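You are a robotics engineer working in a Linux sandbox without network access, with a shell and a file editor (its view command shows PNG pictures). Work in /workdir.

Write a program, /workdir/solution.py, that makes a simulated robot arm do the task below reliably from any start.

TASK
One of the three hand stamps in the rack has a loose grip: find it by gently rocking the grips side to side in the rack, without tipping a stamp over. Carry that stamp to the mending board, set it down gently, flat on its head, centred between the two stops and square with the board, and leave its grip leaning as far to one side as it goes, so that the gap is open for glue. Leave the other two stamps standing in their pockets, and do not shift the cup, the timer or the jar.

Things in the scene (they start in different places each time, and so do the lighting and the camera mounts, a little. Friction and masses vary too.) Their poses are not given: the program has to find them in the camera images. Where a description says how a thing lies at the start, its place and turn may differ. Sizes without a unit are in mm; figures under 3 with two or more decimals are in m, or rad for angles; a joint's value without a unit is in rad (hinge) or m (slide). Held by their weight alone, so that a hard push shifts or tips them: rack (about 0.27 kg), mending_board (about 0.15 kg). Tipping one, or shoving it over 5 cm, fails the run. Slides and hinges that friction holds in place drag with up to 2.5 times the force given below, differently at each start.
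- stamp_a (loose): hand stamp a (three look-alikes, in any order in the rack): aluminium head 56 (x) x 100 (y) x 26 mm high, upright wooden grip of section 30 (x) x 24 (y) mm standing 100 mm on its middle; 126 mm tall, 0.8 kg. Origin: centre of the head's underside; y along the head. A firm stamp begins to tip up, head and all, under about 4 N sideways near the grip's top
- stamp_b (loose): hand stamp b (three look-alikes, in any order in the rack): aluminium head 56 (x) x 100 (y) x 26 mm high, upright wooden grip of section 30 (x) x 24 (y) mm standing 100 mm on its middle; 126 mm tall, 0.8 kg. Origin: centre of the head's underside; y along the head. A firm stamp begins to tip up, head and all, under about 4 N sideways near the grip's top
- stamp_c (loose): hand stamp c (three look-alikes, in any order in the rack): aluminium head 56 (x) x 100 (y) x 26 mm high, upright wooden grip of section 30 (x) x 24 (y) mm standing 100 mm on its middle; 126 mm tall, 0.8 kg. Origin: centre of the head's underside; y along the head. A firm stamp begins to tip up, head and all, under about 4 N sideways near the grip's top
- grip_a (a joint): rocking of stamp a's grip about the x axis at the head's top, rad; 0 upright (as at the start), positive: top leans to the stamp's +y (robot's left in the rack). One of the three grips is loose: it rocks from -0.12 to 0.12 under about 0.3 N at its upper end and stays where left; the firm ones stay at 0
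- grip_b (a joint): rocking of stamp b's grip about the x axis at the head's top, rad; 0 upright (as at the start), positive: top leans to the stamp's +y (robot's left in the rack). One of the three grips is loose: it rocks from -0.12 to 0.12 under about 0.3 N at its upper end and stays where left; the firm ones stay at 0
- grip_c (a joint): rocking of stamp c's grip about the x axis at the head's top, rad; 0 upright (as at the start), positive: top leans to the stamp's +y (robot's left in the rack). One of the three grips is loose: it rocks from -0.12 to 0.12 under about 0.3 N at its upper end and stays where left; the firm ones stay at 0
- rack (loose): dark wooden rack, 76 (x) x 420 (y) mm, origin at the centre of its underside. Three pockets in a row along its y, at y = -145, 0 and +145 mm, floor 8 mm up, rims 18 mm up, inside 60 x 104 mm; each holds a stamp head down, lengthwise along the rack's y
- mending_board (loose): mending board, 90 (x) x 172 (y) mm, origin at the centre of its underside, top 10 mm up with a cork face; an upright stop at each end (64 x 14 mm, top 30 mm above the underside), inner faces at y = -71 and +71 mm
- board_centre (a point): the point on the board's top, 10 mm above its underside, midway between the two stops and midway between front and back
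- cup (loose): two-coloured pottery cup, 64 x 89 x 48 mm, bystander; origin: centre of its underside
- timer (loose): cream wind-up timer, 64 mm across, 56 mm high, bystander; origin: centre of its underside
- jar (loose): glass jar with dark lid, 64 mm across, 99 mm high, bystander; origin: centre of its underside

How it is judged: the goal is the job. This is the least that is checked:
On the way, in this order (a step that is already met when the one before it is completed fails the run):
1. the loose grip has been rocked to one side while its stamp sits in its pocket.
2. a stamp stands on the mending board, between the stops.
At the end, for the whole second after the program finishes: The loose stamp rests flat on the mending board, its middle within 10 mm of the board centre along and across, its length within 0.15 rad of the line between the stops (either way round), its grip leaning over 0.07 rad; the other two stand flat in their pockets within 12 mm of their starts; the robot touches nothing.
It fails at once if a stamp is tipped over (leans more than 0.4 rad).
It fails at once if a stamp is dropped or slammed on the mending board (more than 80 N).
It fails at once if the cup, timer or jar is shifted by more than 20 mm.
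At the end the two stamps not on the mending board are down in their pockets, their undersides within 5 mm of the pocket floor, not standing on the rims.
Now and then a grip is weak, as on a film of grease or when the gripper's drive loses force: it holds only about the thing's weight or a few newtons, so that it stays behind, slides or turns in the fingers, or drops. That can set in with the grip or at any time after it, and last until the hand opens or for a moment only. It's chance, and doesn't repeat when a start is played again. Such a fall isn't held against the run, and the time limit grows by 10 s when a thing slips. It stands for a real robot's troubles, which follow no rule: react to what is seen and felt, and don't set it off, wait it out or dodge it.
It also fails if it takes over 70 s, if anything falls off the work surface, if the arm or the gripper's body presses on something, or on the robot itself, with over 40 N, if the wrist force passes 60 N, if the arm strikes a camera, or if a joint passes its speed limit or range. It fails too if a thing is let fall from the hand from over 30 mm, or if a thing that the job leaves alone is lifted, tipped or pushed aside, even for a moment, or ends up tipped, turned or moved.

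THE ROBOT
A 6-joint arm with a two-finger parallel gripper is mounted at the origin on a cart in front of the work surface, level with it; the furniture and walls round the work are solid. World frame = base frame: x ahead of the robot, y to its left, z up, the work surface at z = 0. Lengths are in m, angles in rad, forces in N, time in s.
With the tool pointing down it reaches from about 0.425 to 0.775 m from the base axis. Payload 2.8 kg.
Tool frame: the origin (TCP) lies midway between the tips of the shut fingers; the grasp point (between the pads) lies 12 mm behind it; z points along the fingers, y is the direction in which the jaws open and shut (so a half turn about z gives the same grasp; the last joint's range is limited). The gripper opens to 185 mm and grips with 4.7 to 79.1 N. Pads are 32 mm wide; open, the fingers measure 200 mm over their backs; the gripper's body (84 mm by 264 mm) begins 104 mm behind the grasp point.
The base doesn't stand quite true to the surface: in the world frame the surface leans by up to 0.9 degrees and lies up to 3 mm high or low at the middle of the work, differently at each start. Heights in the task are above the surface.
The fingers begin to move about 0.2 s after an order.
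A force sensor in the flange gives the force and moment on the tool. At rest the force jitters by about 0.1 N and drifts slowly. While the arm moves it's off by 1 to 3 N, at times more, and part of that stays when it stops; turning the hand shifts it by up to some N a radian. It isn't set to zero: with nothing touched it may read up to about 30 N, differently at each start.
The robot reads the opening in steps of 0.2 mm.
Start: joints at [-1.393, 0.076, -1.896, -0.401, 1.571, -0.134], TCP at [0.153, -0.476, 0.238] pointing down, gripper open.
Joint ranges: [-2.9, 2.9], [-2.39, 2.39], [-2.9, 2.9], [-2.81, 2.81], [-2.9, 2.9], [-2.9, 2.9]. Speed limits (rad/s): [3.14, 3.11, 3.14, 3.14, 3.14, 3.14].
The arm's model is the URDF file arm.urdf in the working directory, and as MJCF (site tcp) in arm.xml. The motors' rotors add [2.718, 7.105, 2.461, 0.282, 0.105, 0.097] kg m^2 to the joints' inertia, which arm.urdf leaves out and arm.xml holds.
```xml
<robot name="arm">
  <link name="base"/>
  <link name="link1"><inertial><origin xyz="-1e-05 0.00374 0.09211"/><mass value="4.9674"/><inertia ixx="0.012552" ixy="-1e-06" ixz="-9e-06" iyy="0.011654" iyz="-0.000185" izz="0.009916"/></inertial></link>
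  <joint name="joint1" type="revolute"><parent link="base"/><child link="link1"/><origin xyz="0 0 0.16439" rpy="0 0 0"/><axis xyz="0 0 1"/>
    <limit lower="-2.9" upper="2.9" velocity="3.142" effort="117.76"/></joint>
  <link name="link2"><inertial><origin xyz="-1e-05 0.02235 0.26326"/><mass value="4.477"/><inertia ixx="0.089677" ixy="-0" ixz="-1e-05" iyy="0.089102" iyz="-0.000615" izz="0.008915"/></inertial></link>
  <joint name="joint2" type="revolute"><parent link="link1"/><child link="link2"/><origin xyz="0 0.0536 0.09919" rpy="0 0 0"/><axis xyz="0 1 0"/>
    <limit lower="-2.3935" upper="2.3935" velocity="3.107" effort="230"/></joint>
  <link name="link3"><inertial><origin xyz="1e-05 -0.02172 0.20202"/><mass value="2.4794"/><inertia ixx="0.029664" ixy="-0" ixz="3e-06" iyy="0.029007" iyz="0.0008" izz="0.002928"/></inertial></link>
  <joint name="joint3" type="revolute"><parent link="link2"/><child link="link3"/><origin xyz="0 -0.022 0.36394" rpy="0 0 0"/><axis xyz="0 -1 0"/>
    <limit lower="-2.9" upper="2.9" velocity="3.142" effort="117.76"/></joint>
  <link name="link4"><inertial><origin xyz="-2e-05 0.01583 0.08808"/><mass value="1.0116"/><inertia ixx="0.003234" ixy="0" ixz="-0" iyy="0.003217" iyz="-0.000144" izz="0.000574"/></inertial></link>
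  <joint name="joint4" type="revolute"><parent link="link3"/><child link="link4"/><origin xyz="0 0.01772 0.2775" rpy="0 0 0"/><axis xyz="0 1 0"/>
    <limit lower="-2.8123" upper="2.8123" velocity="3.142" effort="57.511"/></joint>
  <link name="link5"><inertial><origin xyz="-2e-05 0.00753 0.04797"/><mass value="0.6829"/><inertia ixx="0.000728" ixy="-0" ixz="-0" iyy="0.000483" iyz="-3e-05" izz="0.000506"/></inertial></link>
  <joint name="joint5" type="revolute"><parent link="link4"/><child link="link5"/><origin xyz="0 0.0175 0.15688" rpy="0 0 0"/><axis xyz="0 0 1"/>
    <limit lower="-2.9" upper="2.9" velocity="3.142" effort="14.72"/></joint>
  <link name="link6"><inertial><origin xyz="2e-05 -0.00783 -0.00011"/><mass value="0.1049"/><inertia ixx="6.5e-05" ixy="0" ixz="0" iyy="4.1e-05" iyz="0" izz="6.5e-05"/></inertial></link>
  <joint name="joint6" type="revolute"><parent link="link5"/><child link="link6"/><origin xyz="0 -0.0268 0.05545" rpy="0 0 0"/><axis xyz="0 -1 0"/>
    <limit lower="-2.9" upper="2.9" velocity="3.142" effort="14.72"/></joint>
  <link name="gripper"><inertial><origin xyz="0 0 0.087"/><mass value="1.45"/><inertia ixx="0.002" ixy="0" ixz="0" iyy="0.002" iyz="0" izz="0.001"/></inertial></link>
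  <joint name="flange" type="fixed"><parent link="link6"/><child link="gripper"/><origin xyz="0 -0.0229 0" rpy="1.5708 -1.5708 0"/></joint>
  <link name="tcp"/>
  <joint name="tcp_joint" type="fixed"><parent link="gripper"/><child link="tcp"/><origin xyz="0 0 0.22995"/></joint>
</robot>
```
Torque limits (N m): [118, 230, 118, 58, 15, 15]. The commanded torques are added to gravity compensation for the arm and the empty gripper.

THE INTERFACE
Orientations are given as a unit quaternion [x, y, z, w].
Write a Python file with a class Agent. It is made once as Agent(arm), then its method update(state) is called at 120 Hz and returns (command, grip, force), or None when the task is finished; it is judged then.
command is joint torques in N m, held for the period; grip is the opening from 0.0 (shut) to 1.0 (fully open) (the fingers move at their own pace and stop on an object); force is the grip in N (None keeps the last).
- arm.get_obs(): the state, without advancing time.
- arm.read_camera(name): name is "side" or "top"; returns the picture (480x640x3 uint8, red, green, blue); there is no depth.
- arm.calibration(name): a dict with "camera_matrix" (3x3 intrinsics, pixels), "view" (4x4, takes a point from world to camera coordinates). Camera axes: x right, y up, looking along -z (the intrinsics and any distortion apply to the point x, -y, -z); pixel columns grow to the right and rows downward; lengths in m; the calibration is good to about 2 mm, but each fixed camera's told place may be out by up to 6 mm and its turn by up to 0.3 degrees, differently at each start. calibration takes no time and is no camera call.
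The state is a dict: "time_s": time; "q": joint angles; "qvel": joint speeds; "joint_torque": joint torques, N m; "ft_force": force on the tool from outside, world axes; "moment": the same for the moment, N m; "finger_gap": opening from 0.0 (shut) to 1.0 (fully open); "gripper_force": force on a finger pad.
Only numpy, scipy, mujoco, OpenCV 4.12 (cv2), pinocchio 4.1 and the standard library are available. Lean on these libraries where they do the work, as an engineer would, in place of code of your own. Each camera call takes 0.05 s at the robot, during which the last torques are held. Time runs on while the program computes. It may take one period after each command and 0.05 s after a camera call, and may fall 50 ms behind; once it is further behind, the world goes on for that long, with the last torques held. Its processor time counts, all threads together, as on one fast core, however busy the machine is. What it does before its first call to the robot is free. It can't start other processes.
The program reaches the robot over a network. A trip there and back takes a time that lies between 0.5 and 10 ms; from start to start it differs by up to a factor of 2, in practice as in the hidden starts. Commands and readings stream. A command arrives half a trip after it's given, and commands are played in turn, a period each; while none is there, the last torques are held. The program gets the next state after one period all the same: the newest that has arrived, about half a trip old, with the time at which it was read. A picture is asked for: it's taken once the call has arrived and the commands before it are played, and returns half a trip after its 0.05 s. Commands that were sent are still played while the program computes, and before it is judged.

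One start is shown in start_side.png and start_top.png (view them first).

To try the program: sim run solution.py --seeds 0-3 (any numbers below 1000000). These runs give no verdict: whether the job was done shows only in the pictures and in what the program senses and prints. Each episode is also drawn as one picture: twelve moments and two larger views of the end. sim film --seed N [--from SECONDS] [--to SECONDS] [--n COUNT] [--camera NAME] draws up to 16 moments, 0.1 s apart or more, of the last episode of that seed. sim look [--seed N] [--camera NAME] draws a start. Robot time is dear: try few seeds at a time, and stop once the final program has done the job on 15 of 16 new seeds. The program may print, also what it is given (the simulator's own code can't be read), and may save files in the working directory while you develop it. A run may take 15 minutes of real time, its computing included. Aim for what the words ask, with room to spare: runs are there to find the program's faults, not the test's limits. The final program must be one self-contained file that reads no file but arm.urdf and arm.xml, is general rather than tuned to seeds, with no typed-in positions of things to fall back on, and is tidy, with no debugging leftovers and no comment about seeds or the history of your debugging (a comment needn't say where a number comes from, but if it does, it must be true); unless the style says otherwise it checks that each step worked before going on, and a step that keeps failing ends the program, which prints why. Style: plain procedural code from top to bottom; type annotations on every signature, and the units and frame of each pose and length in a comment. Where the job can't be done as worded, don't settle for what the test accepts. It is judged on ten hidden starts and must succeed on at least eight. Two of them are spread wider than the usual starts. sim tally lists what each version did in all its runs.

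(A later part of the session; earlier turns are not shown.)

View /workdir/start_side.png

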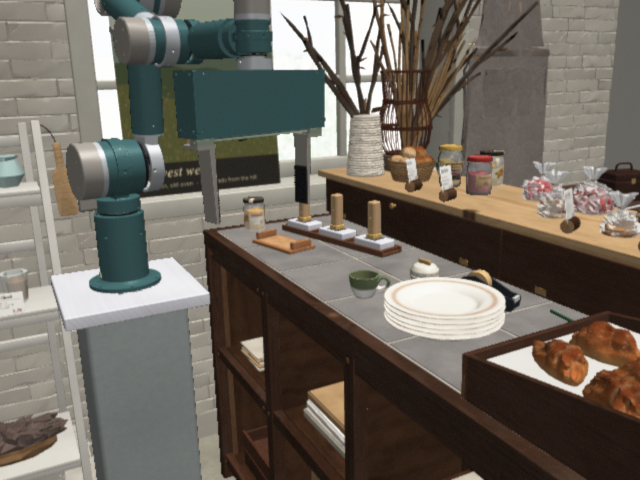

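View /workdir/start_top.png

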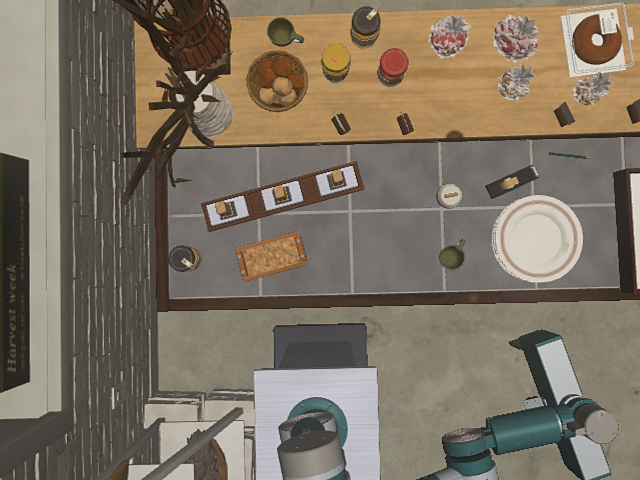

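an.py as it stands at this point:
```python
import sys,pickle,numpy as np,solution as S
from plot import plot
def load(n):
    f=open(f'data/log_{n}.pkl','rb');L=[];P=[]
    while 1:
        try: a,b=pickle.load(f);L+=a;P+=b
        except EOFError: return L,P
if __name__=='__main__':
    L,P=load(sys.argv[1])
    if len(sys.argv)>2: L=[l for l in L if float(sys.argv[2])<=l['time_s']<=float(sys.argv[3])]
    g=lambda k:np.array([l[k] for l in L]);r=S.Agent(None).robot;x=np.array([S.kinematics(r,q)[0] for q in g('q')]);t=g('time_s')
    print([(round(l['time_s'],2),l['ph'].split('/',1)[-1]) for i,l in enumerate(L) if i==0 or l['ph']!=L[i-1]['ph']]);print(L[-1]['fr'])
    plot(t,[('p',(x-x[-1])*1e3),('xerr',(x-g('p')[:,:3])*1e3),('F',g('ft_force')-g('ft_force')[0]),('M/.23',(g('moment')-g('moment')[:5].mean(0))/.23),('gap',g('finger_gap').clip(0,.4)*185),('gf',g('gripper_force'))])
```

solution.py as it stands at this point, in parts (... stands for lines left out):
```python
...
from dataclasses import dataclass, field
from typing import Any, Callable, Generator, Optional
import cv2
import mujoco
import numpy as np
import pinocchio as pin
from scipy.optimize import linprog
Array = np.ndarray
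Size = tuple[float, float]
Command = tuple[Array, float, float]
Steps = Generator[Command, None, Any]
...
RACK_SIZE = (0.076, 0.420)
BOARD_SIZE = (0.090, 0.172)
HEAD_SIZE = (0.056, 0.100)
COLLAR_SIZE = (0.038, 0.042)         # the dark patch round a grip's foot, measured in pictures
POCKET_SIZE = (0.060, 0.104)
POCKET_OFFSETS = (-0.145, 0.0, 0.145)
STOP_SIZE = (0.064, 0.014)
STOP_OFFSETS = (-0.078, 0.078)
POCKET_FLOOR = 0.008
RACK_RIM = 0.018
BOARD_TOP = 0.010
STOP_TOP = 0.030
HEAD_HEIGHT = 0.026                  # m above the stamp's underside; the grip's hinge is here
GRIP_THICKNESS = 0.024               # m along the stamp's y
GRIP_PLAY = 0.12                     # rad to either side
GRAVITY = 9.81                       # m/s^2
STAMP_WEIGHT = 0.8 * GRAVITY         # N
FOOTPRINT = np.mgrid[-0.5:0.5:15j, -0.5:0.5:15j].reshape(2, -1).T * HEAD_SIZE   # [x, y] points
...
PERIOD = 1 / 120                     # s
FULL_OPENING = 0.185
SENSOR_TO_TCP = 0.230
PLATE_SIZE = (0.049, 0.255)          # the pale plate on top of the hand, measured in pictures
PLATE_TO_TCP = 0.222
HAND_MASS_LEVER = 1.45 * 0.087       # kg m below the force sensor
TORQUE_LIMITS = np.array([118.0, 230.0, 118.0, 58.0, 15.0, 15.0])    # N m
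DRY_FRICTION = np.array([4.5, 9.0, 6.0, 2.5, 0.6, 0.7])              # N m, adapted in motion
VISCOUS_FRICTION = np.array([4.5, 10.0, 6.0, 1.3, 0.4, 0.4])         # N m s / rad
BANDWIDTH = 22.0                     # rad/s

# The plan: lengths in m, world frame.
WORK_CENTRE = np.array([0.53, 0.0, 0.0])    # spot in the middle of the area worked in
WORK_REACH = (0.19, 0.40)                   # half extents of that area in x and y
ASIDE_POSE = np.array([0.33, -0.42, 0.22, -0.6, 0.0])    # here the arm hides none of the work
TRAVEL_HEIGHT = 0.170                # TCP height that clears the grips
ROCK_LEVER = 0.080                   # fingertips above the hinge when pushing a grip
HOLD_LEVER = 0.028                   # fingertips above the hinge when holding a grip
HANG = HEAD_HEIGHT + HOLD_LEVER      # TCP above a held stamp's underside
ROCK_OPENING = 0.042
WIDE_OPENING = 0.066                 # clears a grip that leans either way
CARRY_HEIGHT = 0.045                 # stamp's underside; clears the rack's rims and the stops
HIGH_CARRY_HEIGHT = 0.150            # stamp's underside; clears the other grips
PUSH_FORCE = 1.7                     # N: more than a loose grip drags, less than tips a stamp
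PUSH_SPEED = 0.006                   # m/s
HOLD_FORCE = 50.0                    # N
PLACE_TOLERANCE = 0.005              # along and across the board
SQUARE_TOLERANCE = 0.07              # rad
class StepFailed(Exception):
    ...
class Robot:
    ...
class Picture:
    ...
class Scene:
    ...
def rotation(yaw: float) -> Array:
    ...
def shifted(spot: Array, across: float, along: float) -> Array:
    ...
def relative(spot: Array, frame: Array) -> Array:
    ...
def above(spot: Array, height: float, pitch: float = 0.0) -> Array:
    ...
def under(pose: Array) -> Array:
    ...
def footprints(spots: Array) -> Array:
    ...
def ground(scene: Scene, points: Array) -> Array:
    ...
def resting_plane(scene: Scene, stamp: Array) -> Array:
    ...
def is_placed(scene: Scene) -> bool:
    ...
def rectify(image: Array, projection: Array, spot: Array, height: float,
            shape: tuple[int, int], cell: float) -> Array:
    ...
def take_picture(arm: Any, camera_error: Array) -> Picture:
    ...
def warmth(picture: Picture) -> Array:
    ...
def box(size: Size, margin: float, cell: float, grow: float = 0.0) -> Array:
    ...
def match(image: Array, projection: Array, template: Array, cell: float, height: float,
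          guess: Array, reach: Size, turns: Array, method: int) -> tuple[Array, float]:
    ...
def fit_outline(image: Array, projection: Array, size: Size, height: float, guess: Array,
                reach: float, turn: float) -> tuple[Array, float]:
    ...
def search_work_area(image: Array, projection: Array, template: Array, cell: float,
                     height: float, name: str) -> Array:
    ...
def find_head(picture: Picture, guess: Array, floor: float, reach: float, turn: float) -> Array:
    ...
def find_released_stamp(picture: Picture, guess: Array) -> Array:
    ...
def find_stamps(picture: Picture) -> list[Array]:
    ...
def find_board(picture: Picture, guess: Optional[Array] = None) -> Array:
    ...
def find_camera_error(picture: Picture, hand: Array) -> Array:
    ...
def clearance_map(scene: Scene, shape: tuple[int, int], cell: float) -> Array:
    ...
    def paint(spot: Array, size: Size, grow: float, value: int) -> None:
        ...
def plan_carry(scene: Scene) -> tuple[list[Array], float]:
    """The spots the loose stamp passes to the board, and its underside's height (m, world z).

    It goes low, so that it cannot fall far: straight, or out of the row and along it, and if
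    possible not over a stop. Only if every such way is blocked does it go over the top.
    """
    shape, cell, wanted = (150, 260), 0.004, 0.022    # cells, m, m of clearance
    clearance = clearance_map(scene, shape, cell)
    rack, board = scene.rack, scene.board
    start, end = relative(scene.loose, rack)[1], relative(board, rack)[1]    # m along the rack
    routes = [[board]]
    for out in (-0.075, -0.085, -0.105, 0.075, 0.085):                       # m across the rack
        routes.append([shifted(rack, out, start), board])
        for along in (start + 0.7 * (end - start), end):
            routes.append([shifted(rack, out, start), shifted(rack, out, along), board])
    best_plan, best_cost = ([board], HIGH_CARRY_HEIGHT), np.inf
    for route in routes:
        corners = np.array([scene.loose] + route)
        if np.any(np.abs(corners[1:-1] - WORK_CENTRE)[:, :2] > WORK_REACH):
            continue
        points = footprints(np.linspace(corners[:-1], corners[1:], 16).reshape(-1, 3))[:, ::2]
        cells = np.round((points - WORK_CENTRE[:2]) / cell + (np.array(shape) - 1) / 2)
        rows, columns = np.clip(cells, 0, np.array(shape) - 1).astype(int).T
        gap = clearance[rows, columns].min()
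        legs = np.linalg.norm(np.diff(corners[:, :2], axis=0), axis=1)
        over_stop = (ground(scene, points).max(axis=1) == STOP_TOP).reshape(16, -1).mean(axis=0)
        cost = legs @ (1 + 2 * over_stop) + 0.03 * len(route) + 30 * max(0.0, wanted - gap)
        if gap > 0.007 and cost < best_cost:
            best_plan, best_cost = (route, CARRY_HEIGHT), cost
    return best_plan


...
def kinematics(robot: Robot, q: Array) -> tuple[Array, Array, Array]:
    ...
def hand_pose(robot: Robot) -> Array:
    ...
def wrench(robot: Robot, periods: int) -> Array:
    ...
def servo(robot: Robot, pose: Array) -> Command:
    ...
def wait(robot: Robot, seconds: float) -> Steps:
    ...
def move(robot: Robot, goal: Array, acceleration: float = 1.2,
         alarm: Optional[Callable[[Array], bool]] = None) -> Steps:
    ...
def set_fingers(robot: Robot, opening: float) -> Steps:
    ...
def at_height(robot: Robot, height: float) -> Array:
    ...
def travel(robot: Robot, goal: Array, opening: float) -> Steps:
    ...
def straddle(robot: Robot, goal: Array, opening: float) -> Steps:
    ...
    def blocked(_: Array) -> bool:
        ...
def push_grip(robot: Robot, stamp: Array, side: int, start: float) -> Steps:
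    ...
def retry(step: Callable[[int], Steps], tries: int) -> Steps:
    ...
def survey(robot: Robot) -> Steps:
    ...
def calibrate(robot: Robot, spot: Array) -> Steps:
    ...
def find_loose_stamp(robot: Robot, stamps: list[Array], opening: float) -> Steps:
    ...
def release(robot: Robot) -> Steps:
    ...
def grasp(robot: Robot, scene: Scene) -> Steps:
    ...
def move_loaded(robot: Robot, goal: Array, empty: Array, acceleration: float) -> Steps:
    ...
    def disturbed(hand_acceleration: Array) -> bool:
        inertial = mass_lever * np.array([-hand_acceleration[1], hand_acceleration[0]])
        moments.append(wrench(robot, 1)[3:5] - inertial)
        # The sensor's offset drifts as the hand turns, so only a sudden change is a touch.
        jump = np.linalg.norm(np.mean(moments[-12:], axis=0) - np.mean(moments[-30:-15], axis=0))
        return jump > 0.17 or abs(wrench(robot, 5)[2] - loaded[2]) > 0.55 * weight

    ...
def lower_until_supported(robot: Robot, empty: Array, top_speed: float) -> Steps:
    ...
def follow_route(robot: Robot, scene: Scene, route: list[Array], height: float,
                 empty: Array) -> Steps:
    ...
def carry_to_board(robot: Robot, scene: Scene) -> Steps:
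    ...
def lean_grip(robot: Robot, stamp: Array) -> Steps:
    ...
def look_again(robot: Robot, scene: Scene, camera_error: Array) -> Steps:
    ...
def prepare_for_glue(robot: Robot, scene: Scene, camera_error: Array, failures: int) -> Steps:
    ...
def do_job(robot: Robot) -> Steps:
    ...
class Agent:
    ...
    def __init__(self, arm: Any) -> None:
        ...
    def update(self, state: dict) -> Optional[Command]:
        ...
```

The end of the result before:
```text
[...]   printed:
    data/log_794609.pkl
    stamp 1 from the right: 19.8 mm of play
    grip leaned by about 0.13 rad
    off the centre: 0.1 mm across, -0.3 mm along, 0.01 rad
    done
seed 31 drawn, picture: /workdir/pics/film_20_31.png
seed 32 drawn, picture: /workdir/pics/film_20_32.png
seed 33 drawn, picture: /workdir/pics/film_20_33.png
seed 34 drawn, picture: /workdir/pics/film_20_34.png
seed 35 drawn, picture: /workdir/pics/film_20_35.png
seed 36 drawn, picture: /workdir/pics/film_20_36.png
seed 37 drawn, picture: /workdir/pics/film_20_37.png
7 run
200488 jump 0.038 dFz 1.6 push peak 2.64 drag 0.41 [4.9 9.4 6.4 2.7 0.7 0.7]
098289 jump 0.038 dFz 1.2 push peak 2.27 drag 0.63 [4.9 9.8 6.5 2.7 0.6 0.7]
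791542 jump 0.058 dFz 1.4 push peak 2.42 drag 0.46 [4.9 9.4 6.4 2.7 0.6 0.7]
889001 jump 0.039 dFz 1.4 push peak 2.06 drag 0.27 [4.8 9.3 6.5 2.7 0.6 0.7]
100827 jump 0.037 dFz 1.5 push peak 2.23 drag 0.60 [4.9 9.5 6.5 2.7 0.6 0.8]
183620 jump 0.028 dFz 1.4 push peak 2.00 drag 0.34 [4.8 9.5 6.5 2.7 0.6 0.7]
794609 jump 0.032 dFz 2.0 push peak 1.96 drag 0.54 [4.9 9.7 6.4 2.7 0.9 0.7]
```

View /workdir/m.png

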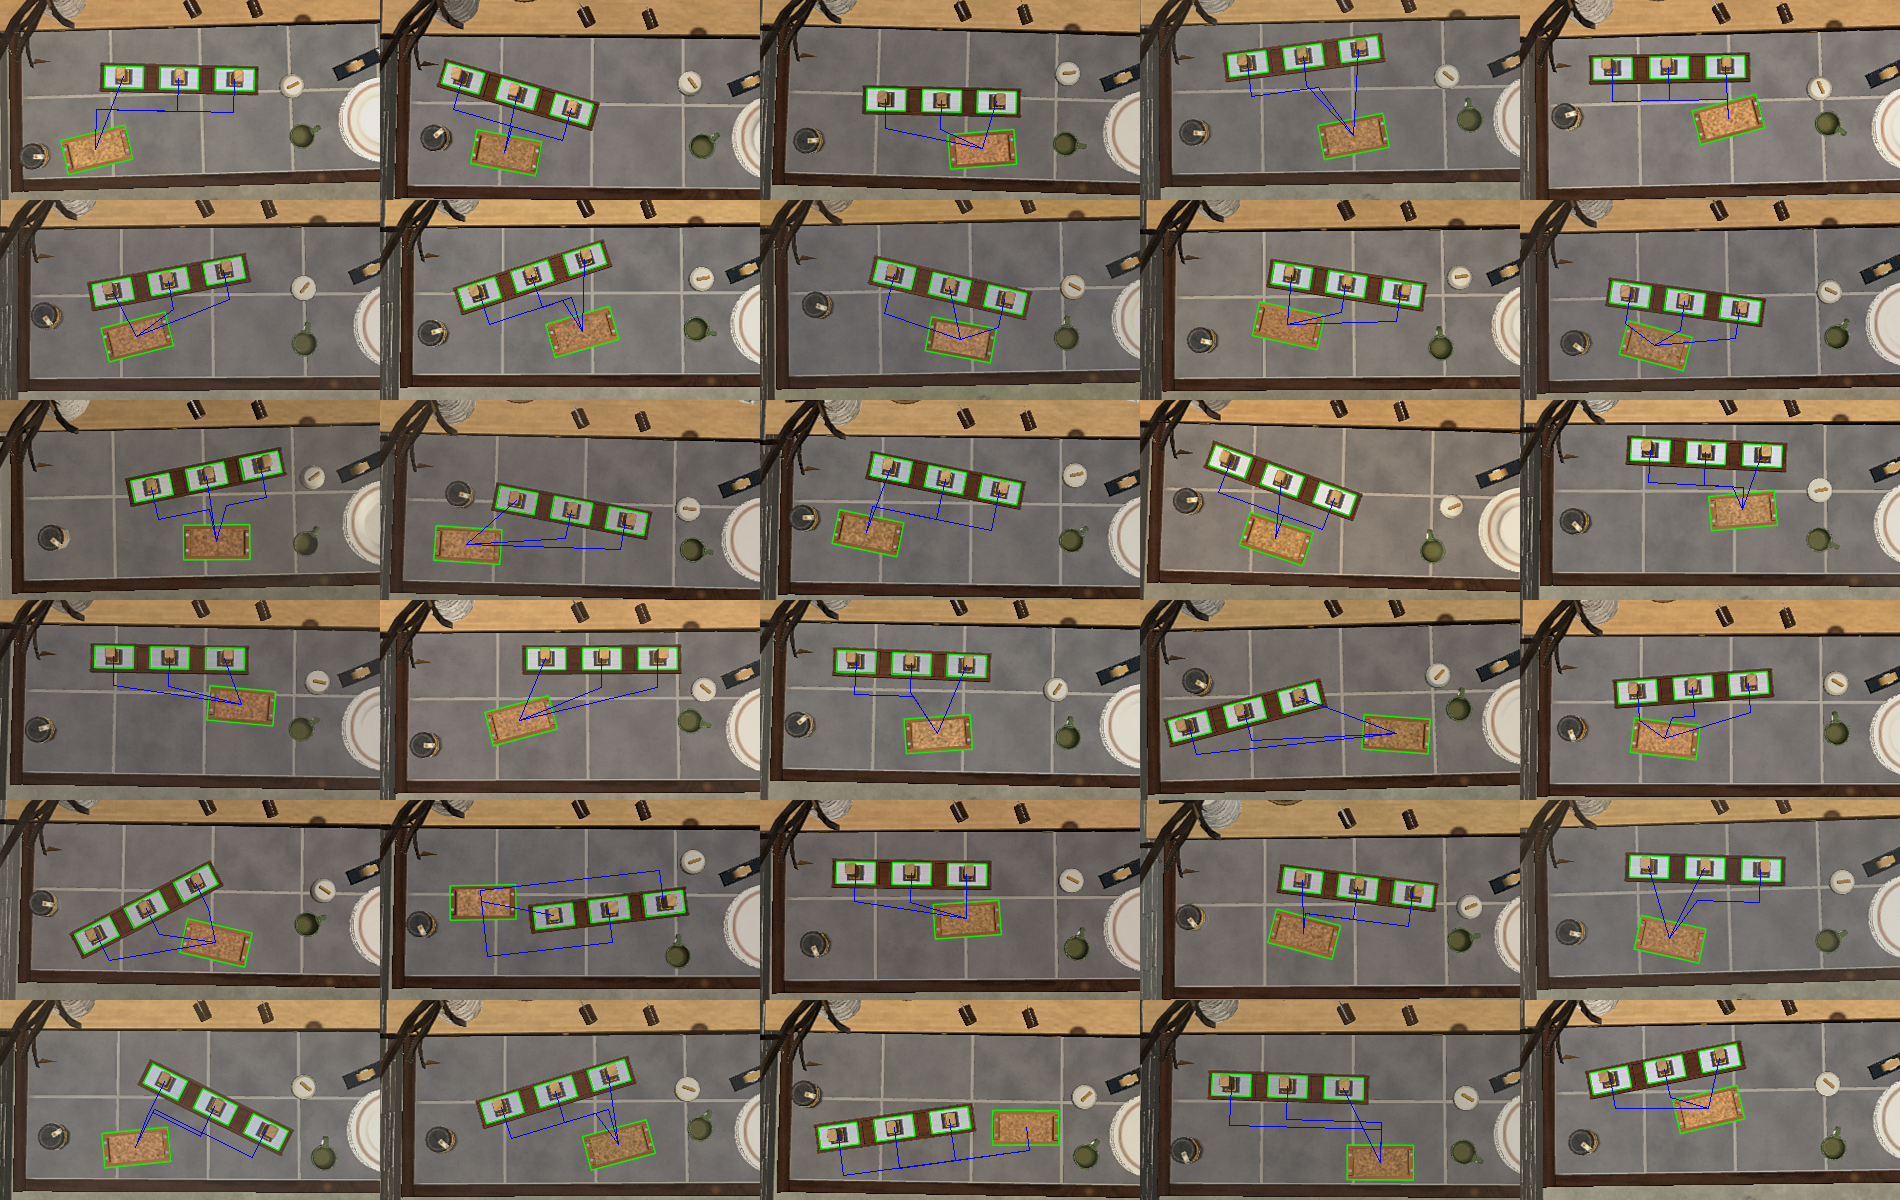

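```bash
cd /workdir; cat ed.py - > edit3.py <<'E'
rep('jump > 0.17','jump > 0.14')
rep('''        cost = legs @ (1 + 2 * over_stop) + 0.03 * len(route) + 30 * max(0.0, wanted - gap)
''','''        radius = np.linalg.norm(corners[:, :2], axis=1).min()
        cost = (legs @ (1 + 2 * over_stop) + 0.03 * len(route) + 30 * max(0.0, wanted - gap)
                + 5 * max(0.0, NEAREST_REACH - radius))
''')
rep('''TRAVEL_HEIGHT = 0.170 ''','''NEAREST_REACH = 0.425                # from the base axis; routes further out are preferred
TRAVEL_HEIGHT = 0.170 ''')
open('solution.py','w').write(s)
E
python3 edit3.py
cat > inject.py <<'E'

_st={'fired':False,'loose':False}
_move,_servo,_low,_rel,_fr=move,servo,lower_until_supported,release,follow_route
def follow_route(robot,scene,*a):
    _st['scene']=scene
    if MODE=='pocket' and not _st['fired']: _st['fired']=_st['loose']=_st['used']=True
    return (yield from _fr(robot,scene,*a))
def move(robot,goal,acceleration=1.2,alarm=None):
    def al(a):
        if alarm.__name__=='disturbed' and not _st['fired']:
            sc=_st['scene'];b=relative(under(robot.pose),sc.board);r=relative(under(robot.pose),sc.rack)
            if (MODE=='board' and abs(b[0])<.061 and abs(b[1])<.03) or (MODE in('rim','moment') and abs(r[0])>.012) or (MODE=='stop' and abs(b[1])<.046):
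                _st['fired']=True;print('inject',robot.state['time_s'],b,r);return True
        return alarm(a)
    return (yield from _move(robot,goal,acceleration,al if alarm else None))
def lower_until_supported(robot,e,v):
    yield from _low(robot,e,v)
    if _st['fired'] and 'used' not in _st and MODE!='moment':
        _st['loose']=_st['used']=True
        yield from wait(robot,.3)
def release(robot):
    _st['loose']=False
    yield from _rel(robot)
def servo(robot,pose):
    t,g,f=_servo(robot,pose)
    return t,(0.026/.185 if _st['loose'] else g),f
_rp=resting_plane
def resting_plane(sc,s):
    r=_rp(sc,s);print('plane',r.round(3),relative(s,sc.rack).round(3),relative(s,sc.board).round(3));return r
E
t(){ (cat solution.py; echo "MODE='$1'"; cat inject.py logtail.py) > dev_$1.py; sim run dev_$1.py --seeds $2; }; t pocket 36; t board 36; t rim 34; t stop 29
```

```text
seed 36: ran (35.66 s, 0.13 s of it while the program computed)
  peaks (forces smoothed over 0.04 s; joint_speed as a share of its limit): {'wrist_N': 7.77, 'joint_speed': 0.42}
  printed:
    data/log_183620.pkl
    stamp 1 from the right: 19.4 mm of play
    plane [-0.    -0.     0.008] [-0.    -0.144  0.   ] [ 0.18  -0.02   0.036]
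    trying again: the stamp slipped in the fingers or touched something on its way
    plane [-0.    -0.     0.008] [-0.001 -0.145 -0.   ] [ 0.179 -0.021  0.036]
    grip leaned by about 0.12 rad
    off the centre: 1.1 mm across, -1.0 mm along, -0.00 rad
    done
seed 36 drawn, picture: /workdir/pics/film_21_36.png
1 run
seed 36: ran (39.1 s, 0.07 s of it while the program computed)
  peaks (forces smoothed over 0.04 s; joint_speed as a share of its limit): {'wrist_N': 8.55, 'joint_speed': 0.42}
  printed:
    data/log_183620.pkl
    stamp 1 from the right: 19.4 mm of play
    plane [-0.    -0.     0.008] [-0.    -0.144  0.   ] [ 0.18  -0.02   0.036]
    inject 16.7917 [ 0.06096892 -0.00689342  0.01229782] [-0.11842193 -0.1265521  -0.0239996 ]
    trying again: the stamp slipped in the fingers or touched something on its way
    plane [-0.208 -0.     0.006] [-0.115 -0.126 -0.015] [ 0.065 -0.006  0.021]
    grip leaned by about 0.12 rad
    off the centre: 1.1 mm across, -1.1 mm along, -0.00 rad
    done
seed 36 drawn, picture: /workdir/pics/film_22_36.png
1 run
seed 34: ran (42.94 s, 0.13 s of it while the program computed)
  peaks (forces smoothed over 0.04 s; joint_speed as a share of its limit): {'wrist_N': 8.19, 'joint_speed': 0.45}
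  printed:
    data/log_889001.pkl
    stamp 1 from the right: 20.4 mm of play
    plane [-0.    -0.     0.008] [-0.    -0.145  0.   ] [ 0.226 -0.191  0.197]
    inject 16.5167 [ 0.2136081  -0.19327498  0.1969203 ] [-0.01230062 -0.14467012  0.        ]
    trying again: the stamp slipped in the fingers or touched something on its way
    plane [-0.179 -0.     0.013] [-0.008 -0.145  0.01 ] [ 0.218 -0.193  0.207]
    grip leaned by about 0.13 rad
    off the centre: 2.2 mm across, -1.1 mm along, -0.01 rad
    done
seed 34 drawn, picture: /workdir/pics/film_23_34.png
1 run
seed 29: ran (41.33 s, 0.17 s of it while the program computed)
  peaks (forces smoothed over 0.04 s; joint_speed as a share of its limit): {'wrist_N': 19.23, 'joint_speed': 0.46}
  printed:
    data/log_350191.pkl
    stamp 1 from the right: 19.0 mm of play
    plane [-0.    -0.     0.008] [ 0.    -0.144  0.   ] [ 0.164 -0.2    0.181]
    inject 18.55 [ 0.0192966  -0.04555543  0.03857043] [-0.11477948  0.03393851 -0.14212549]
    trying again: the stamp slipped in the fingers or touched something on its way
    plane [-0.    -0.255  0.023] [-0.116  0.037 -0.136] [ 0.018 -0.043  0.045]
    grip leaned by about 0.14 rad
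    off the centre: -1.7 mm across, 1.9 mm along, 0.02 rad
    done
seed 29 drawn, picture: /workdir/pics/film_24_29.png
1 run
```

```bash
cd /workdir; python3 an.py 350191 18 36 >/dev/null; python3 -c "
from an import *;import cv2
rows=[]
for n in('183620','889001','350191'):
    L,P=load(n);rows.append(np.hstack([cv2.resize(P[i][1][150:290,190:410,::-1],None,fx=2.8,fy=2.8,interpolation=cv2.INTER_CUBIC) for i in(0,2,3)]))
cv2.imwrite('m2.png',np.vstack(rows))"
```

View /workdir/m2.png

View /workdir/m.png

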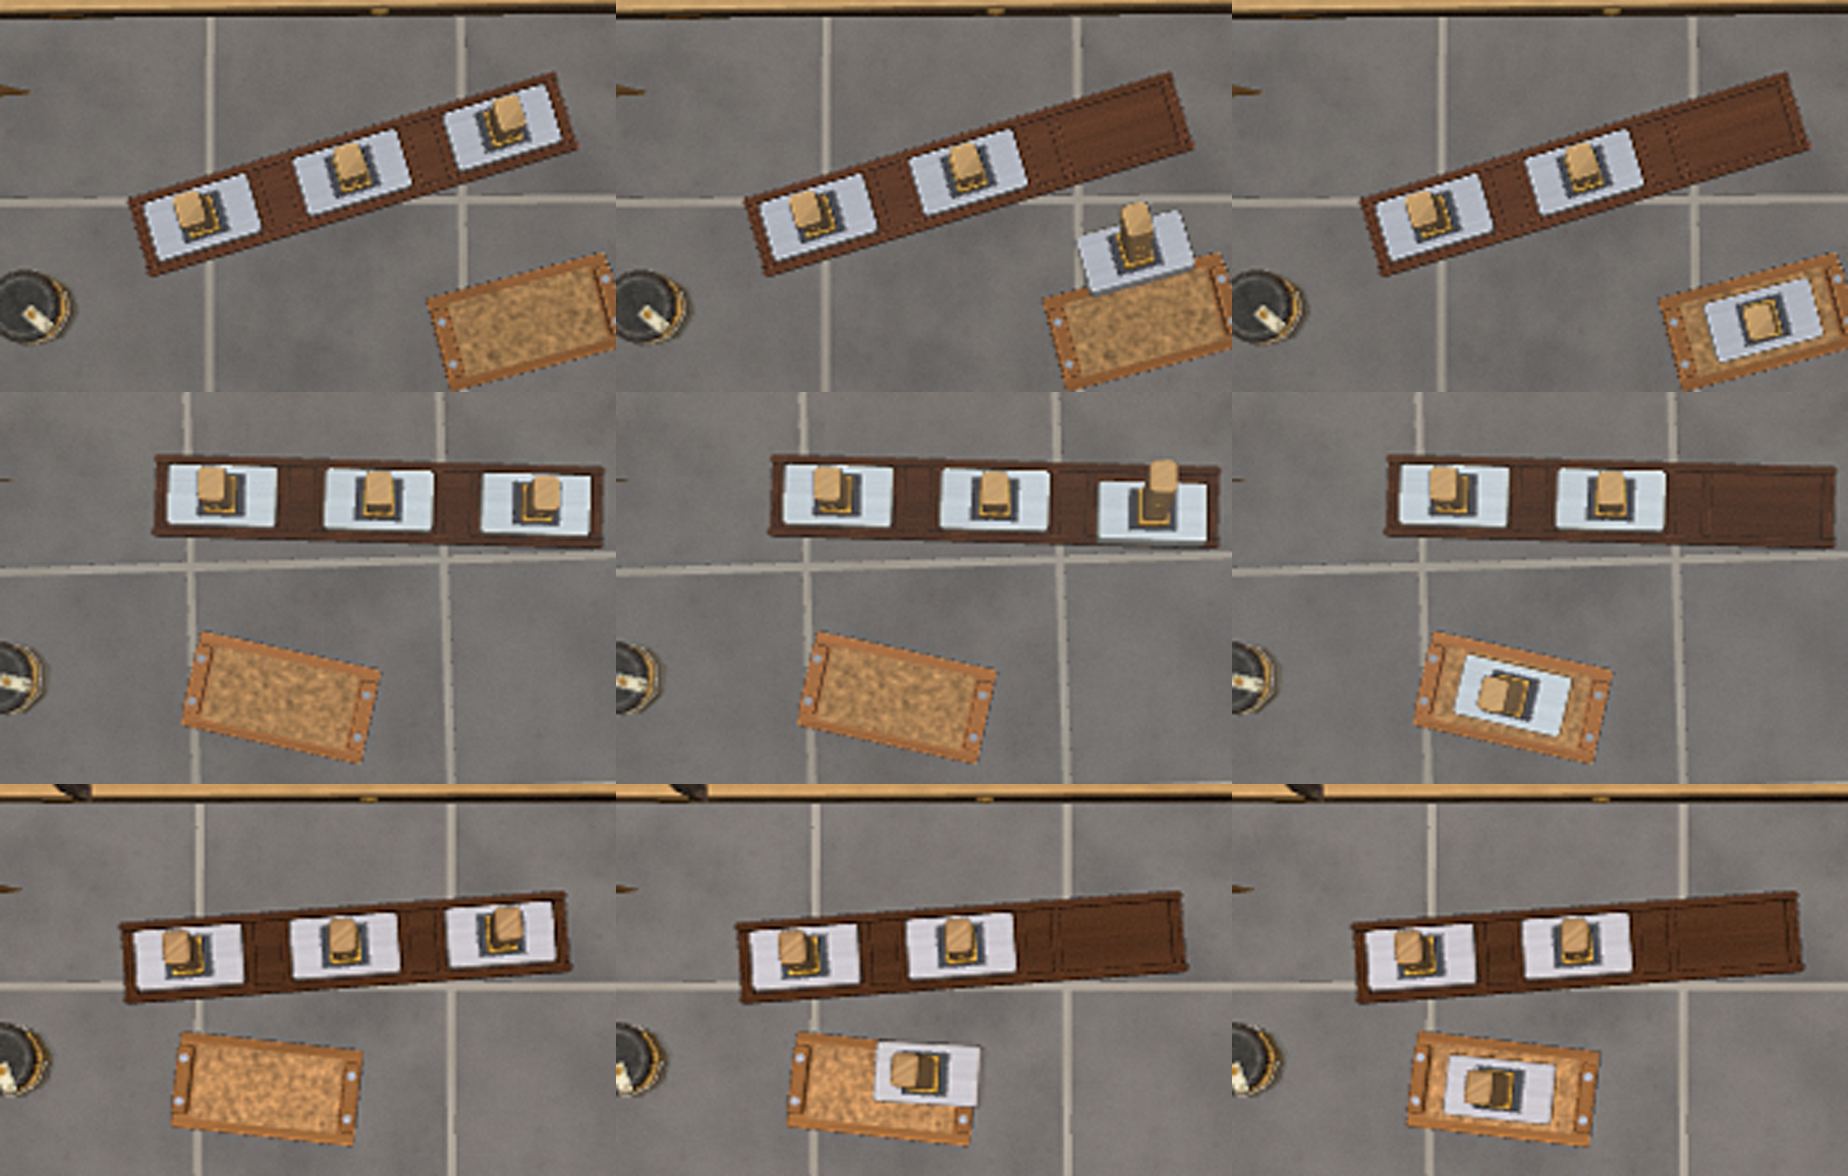

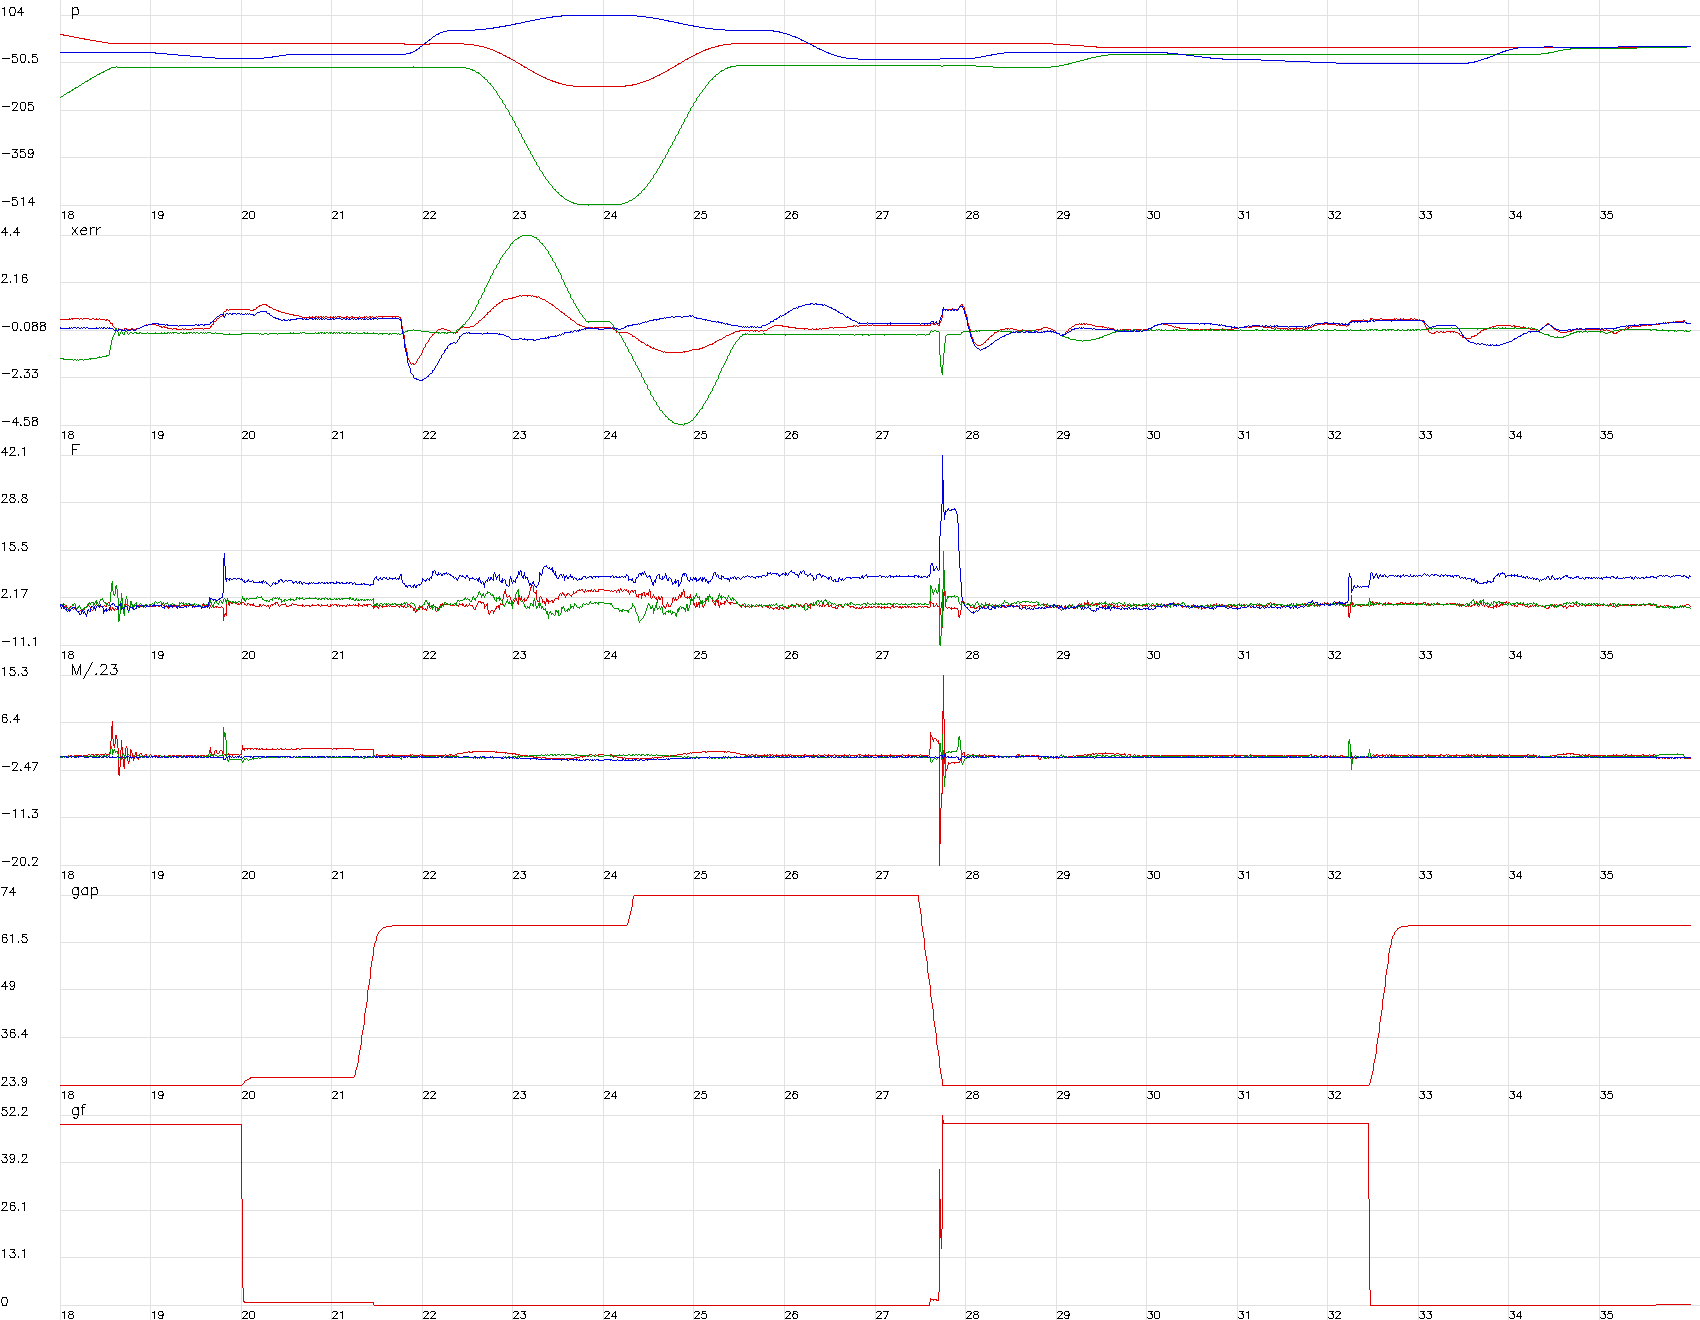

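```bash
cd /workdir; for s in $(seq 40 189); do f=$(sim look --seed $s --camera top | awk '{print $2}'); cp $f data/top_$s.png; done; for s in $(seq 1 8) $(seq 10 39); do cp pics/look_$s.png data/top_$s.png; done
cat > tv2.py <<'E'
import pickle,glob,cv2,numpy as np, solution as S
class A:
    def __init__(s,im,c): s.im,s.c=im,c
    def calibration(s,n): return s.c
    def read_camera(s,n): return s.im
ref,cal=pickle.load(open('data/s1.pkl','rb'))['top']
orb=cv2.SIFT_create(1500);mask=np.zeros((480,640),np.uint8);mask[:310,130:]=1
k0,d0=orb.detectAndCompute(ref,mask);R=[]
for f in glob.glob('data/top_*.png'):
    n=int(f[9:-4]);im=cv2.imread(f)[...,::-1].copy();k,d=orb.detectAndCompute(im,mask);m=cv2.BFMatcher(crossCheck=True).match(d0,d)
    H,_=cv2.estimateAffinePartial2D(np.float32([k0[a.queryIdx].pt for a in m]),np.float32([k[a.trainIdx].pt for a in m]))
    c=dict(cal,camera_matrix=np.vstack([H,[0,0,1]])@cal['camera_matrix'])
    try:
        p=S.take_picture(A(im,c),np.array([-.004,.007]));st=S.find_stamps(p);b=S.find_board(p)
    except S.StepFailed as e: print(n,e);continue
    pl=[S.plan_carry(S.Scene(p,np.mean(st,0),b,s,st[:k]+st[k+1:])) for k,s in enumerate(st)]
    if max(h for r,h in pl)>.1: print(n,'high',[h for r,h in pl])
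    for s in st:
        if abs(S.resting_plane(S.Scene(p,np.mean(st,0),b,s,[]),s)-[0,0,.008]).max()>1e-6: print(n,'plane')
    def dv(s): return np.linalg.norm(np.maximum(abs(S.relative(np.array([.786,.22,0]),s)[:2])-[.042,.132],0))-.048
    W=[w for r,h in pl for w in r]
    R.append([n,min(map(dv,st)),min(map(dv,W)),max(s[0] for s in st),max(w[0] for w in W),min(np.hypot(*w[:2]) for w in W),st[2][1],st[0][1],st[0][2],b[0],b[1],b[2]])
R=np.array(R);print(len(R))
for j,nm in enumerate('vase vaseW xmax xW rmin yl yr yaw bx by byaw'.split(),1):
    o=R[R[:,j].argsort()];print(nm,[(int(r[0]),round(float(r[j]),3)) for r in o[[0,1,2,-3,-2,-1]]])
E
python3 tv2.py
```

```text
171 high [0.15, 0.045, 0.045]
174 high [0.045, 0.045, 0.15]
93 high [0.15, 0.045, 0.045]
55 high [0.045, 0.045, 0.15]
52 high [0.045, 0.045, 0.15]
173 high [0.045, 0.045, 0.15]
172 high [0.045, 0.045, 0.15]
92 high [0.15, 0.15, 0.045]
169 high [0.045, 0.045, 0.15]
87 high [0.045, 0.045, 0.15]
51 high [0.045, 0.045, 0.15]
43 high [0.15, 0.045, 0.045]
188
vase [(6, 0.021), (46, 0.024), (64, 0.028), (30, 0.231), (31, 0.238), (43, 0.248)]
vaseW [(73, 0.016), (178, 0.059), (119, 0.062), (120, 0.29), (41, 0.297), (30, 0.306)]
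xmax [(37, 0.502), (70, 0.505), (43, 0.517), (26, 0.657), (61, 0.659), (24, 0.66)]
xW [(179, 0.425), (91, 0.431), (130, 0.435), (178, 0.637), (73, 0.678), (119, 0.687)]
rmin [(30, 0.401), (5, 0.406), (31, 0.416), (168, 0.559), (178, 0.562), (47, 0.569)]
yl [(31, -0.015), (43, -0.005), (135, -0.002), (94, 0.286), (172, 0.29), (28, 0.291)]
yr [(31, -0.304), (43, -0.294), (26, -0.284), (172, 0.007), (28, 0.008), (143, 0.019)]
yaw [(171, -0.624), (35, -0.456), (5, -0.448), (138, 0.487), (30, 0.497), (132, 0.554)]
bx [(38, 0.397), (91, 0.397), (5, 0.4), (140, 0.529), (169, 0.533), (168, 0.534)]
by [(70, -0.253), (116, -0.248), (169, -0.247), (189, 0.235), (178, 0.238), (141, 0.265)]
byaw [(3, -0.3), (23, -0.29), (48, -0.29), (118, 0.29), (100, 0.3), (128, 0.3)]
```

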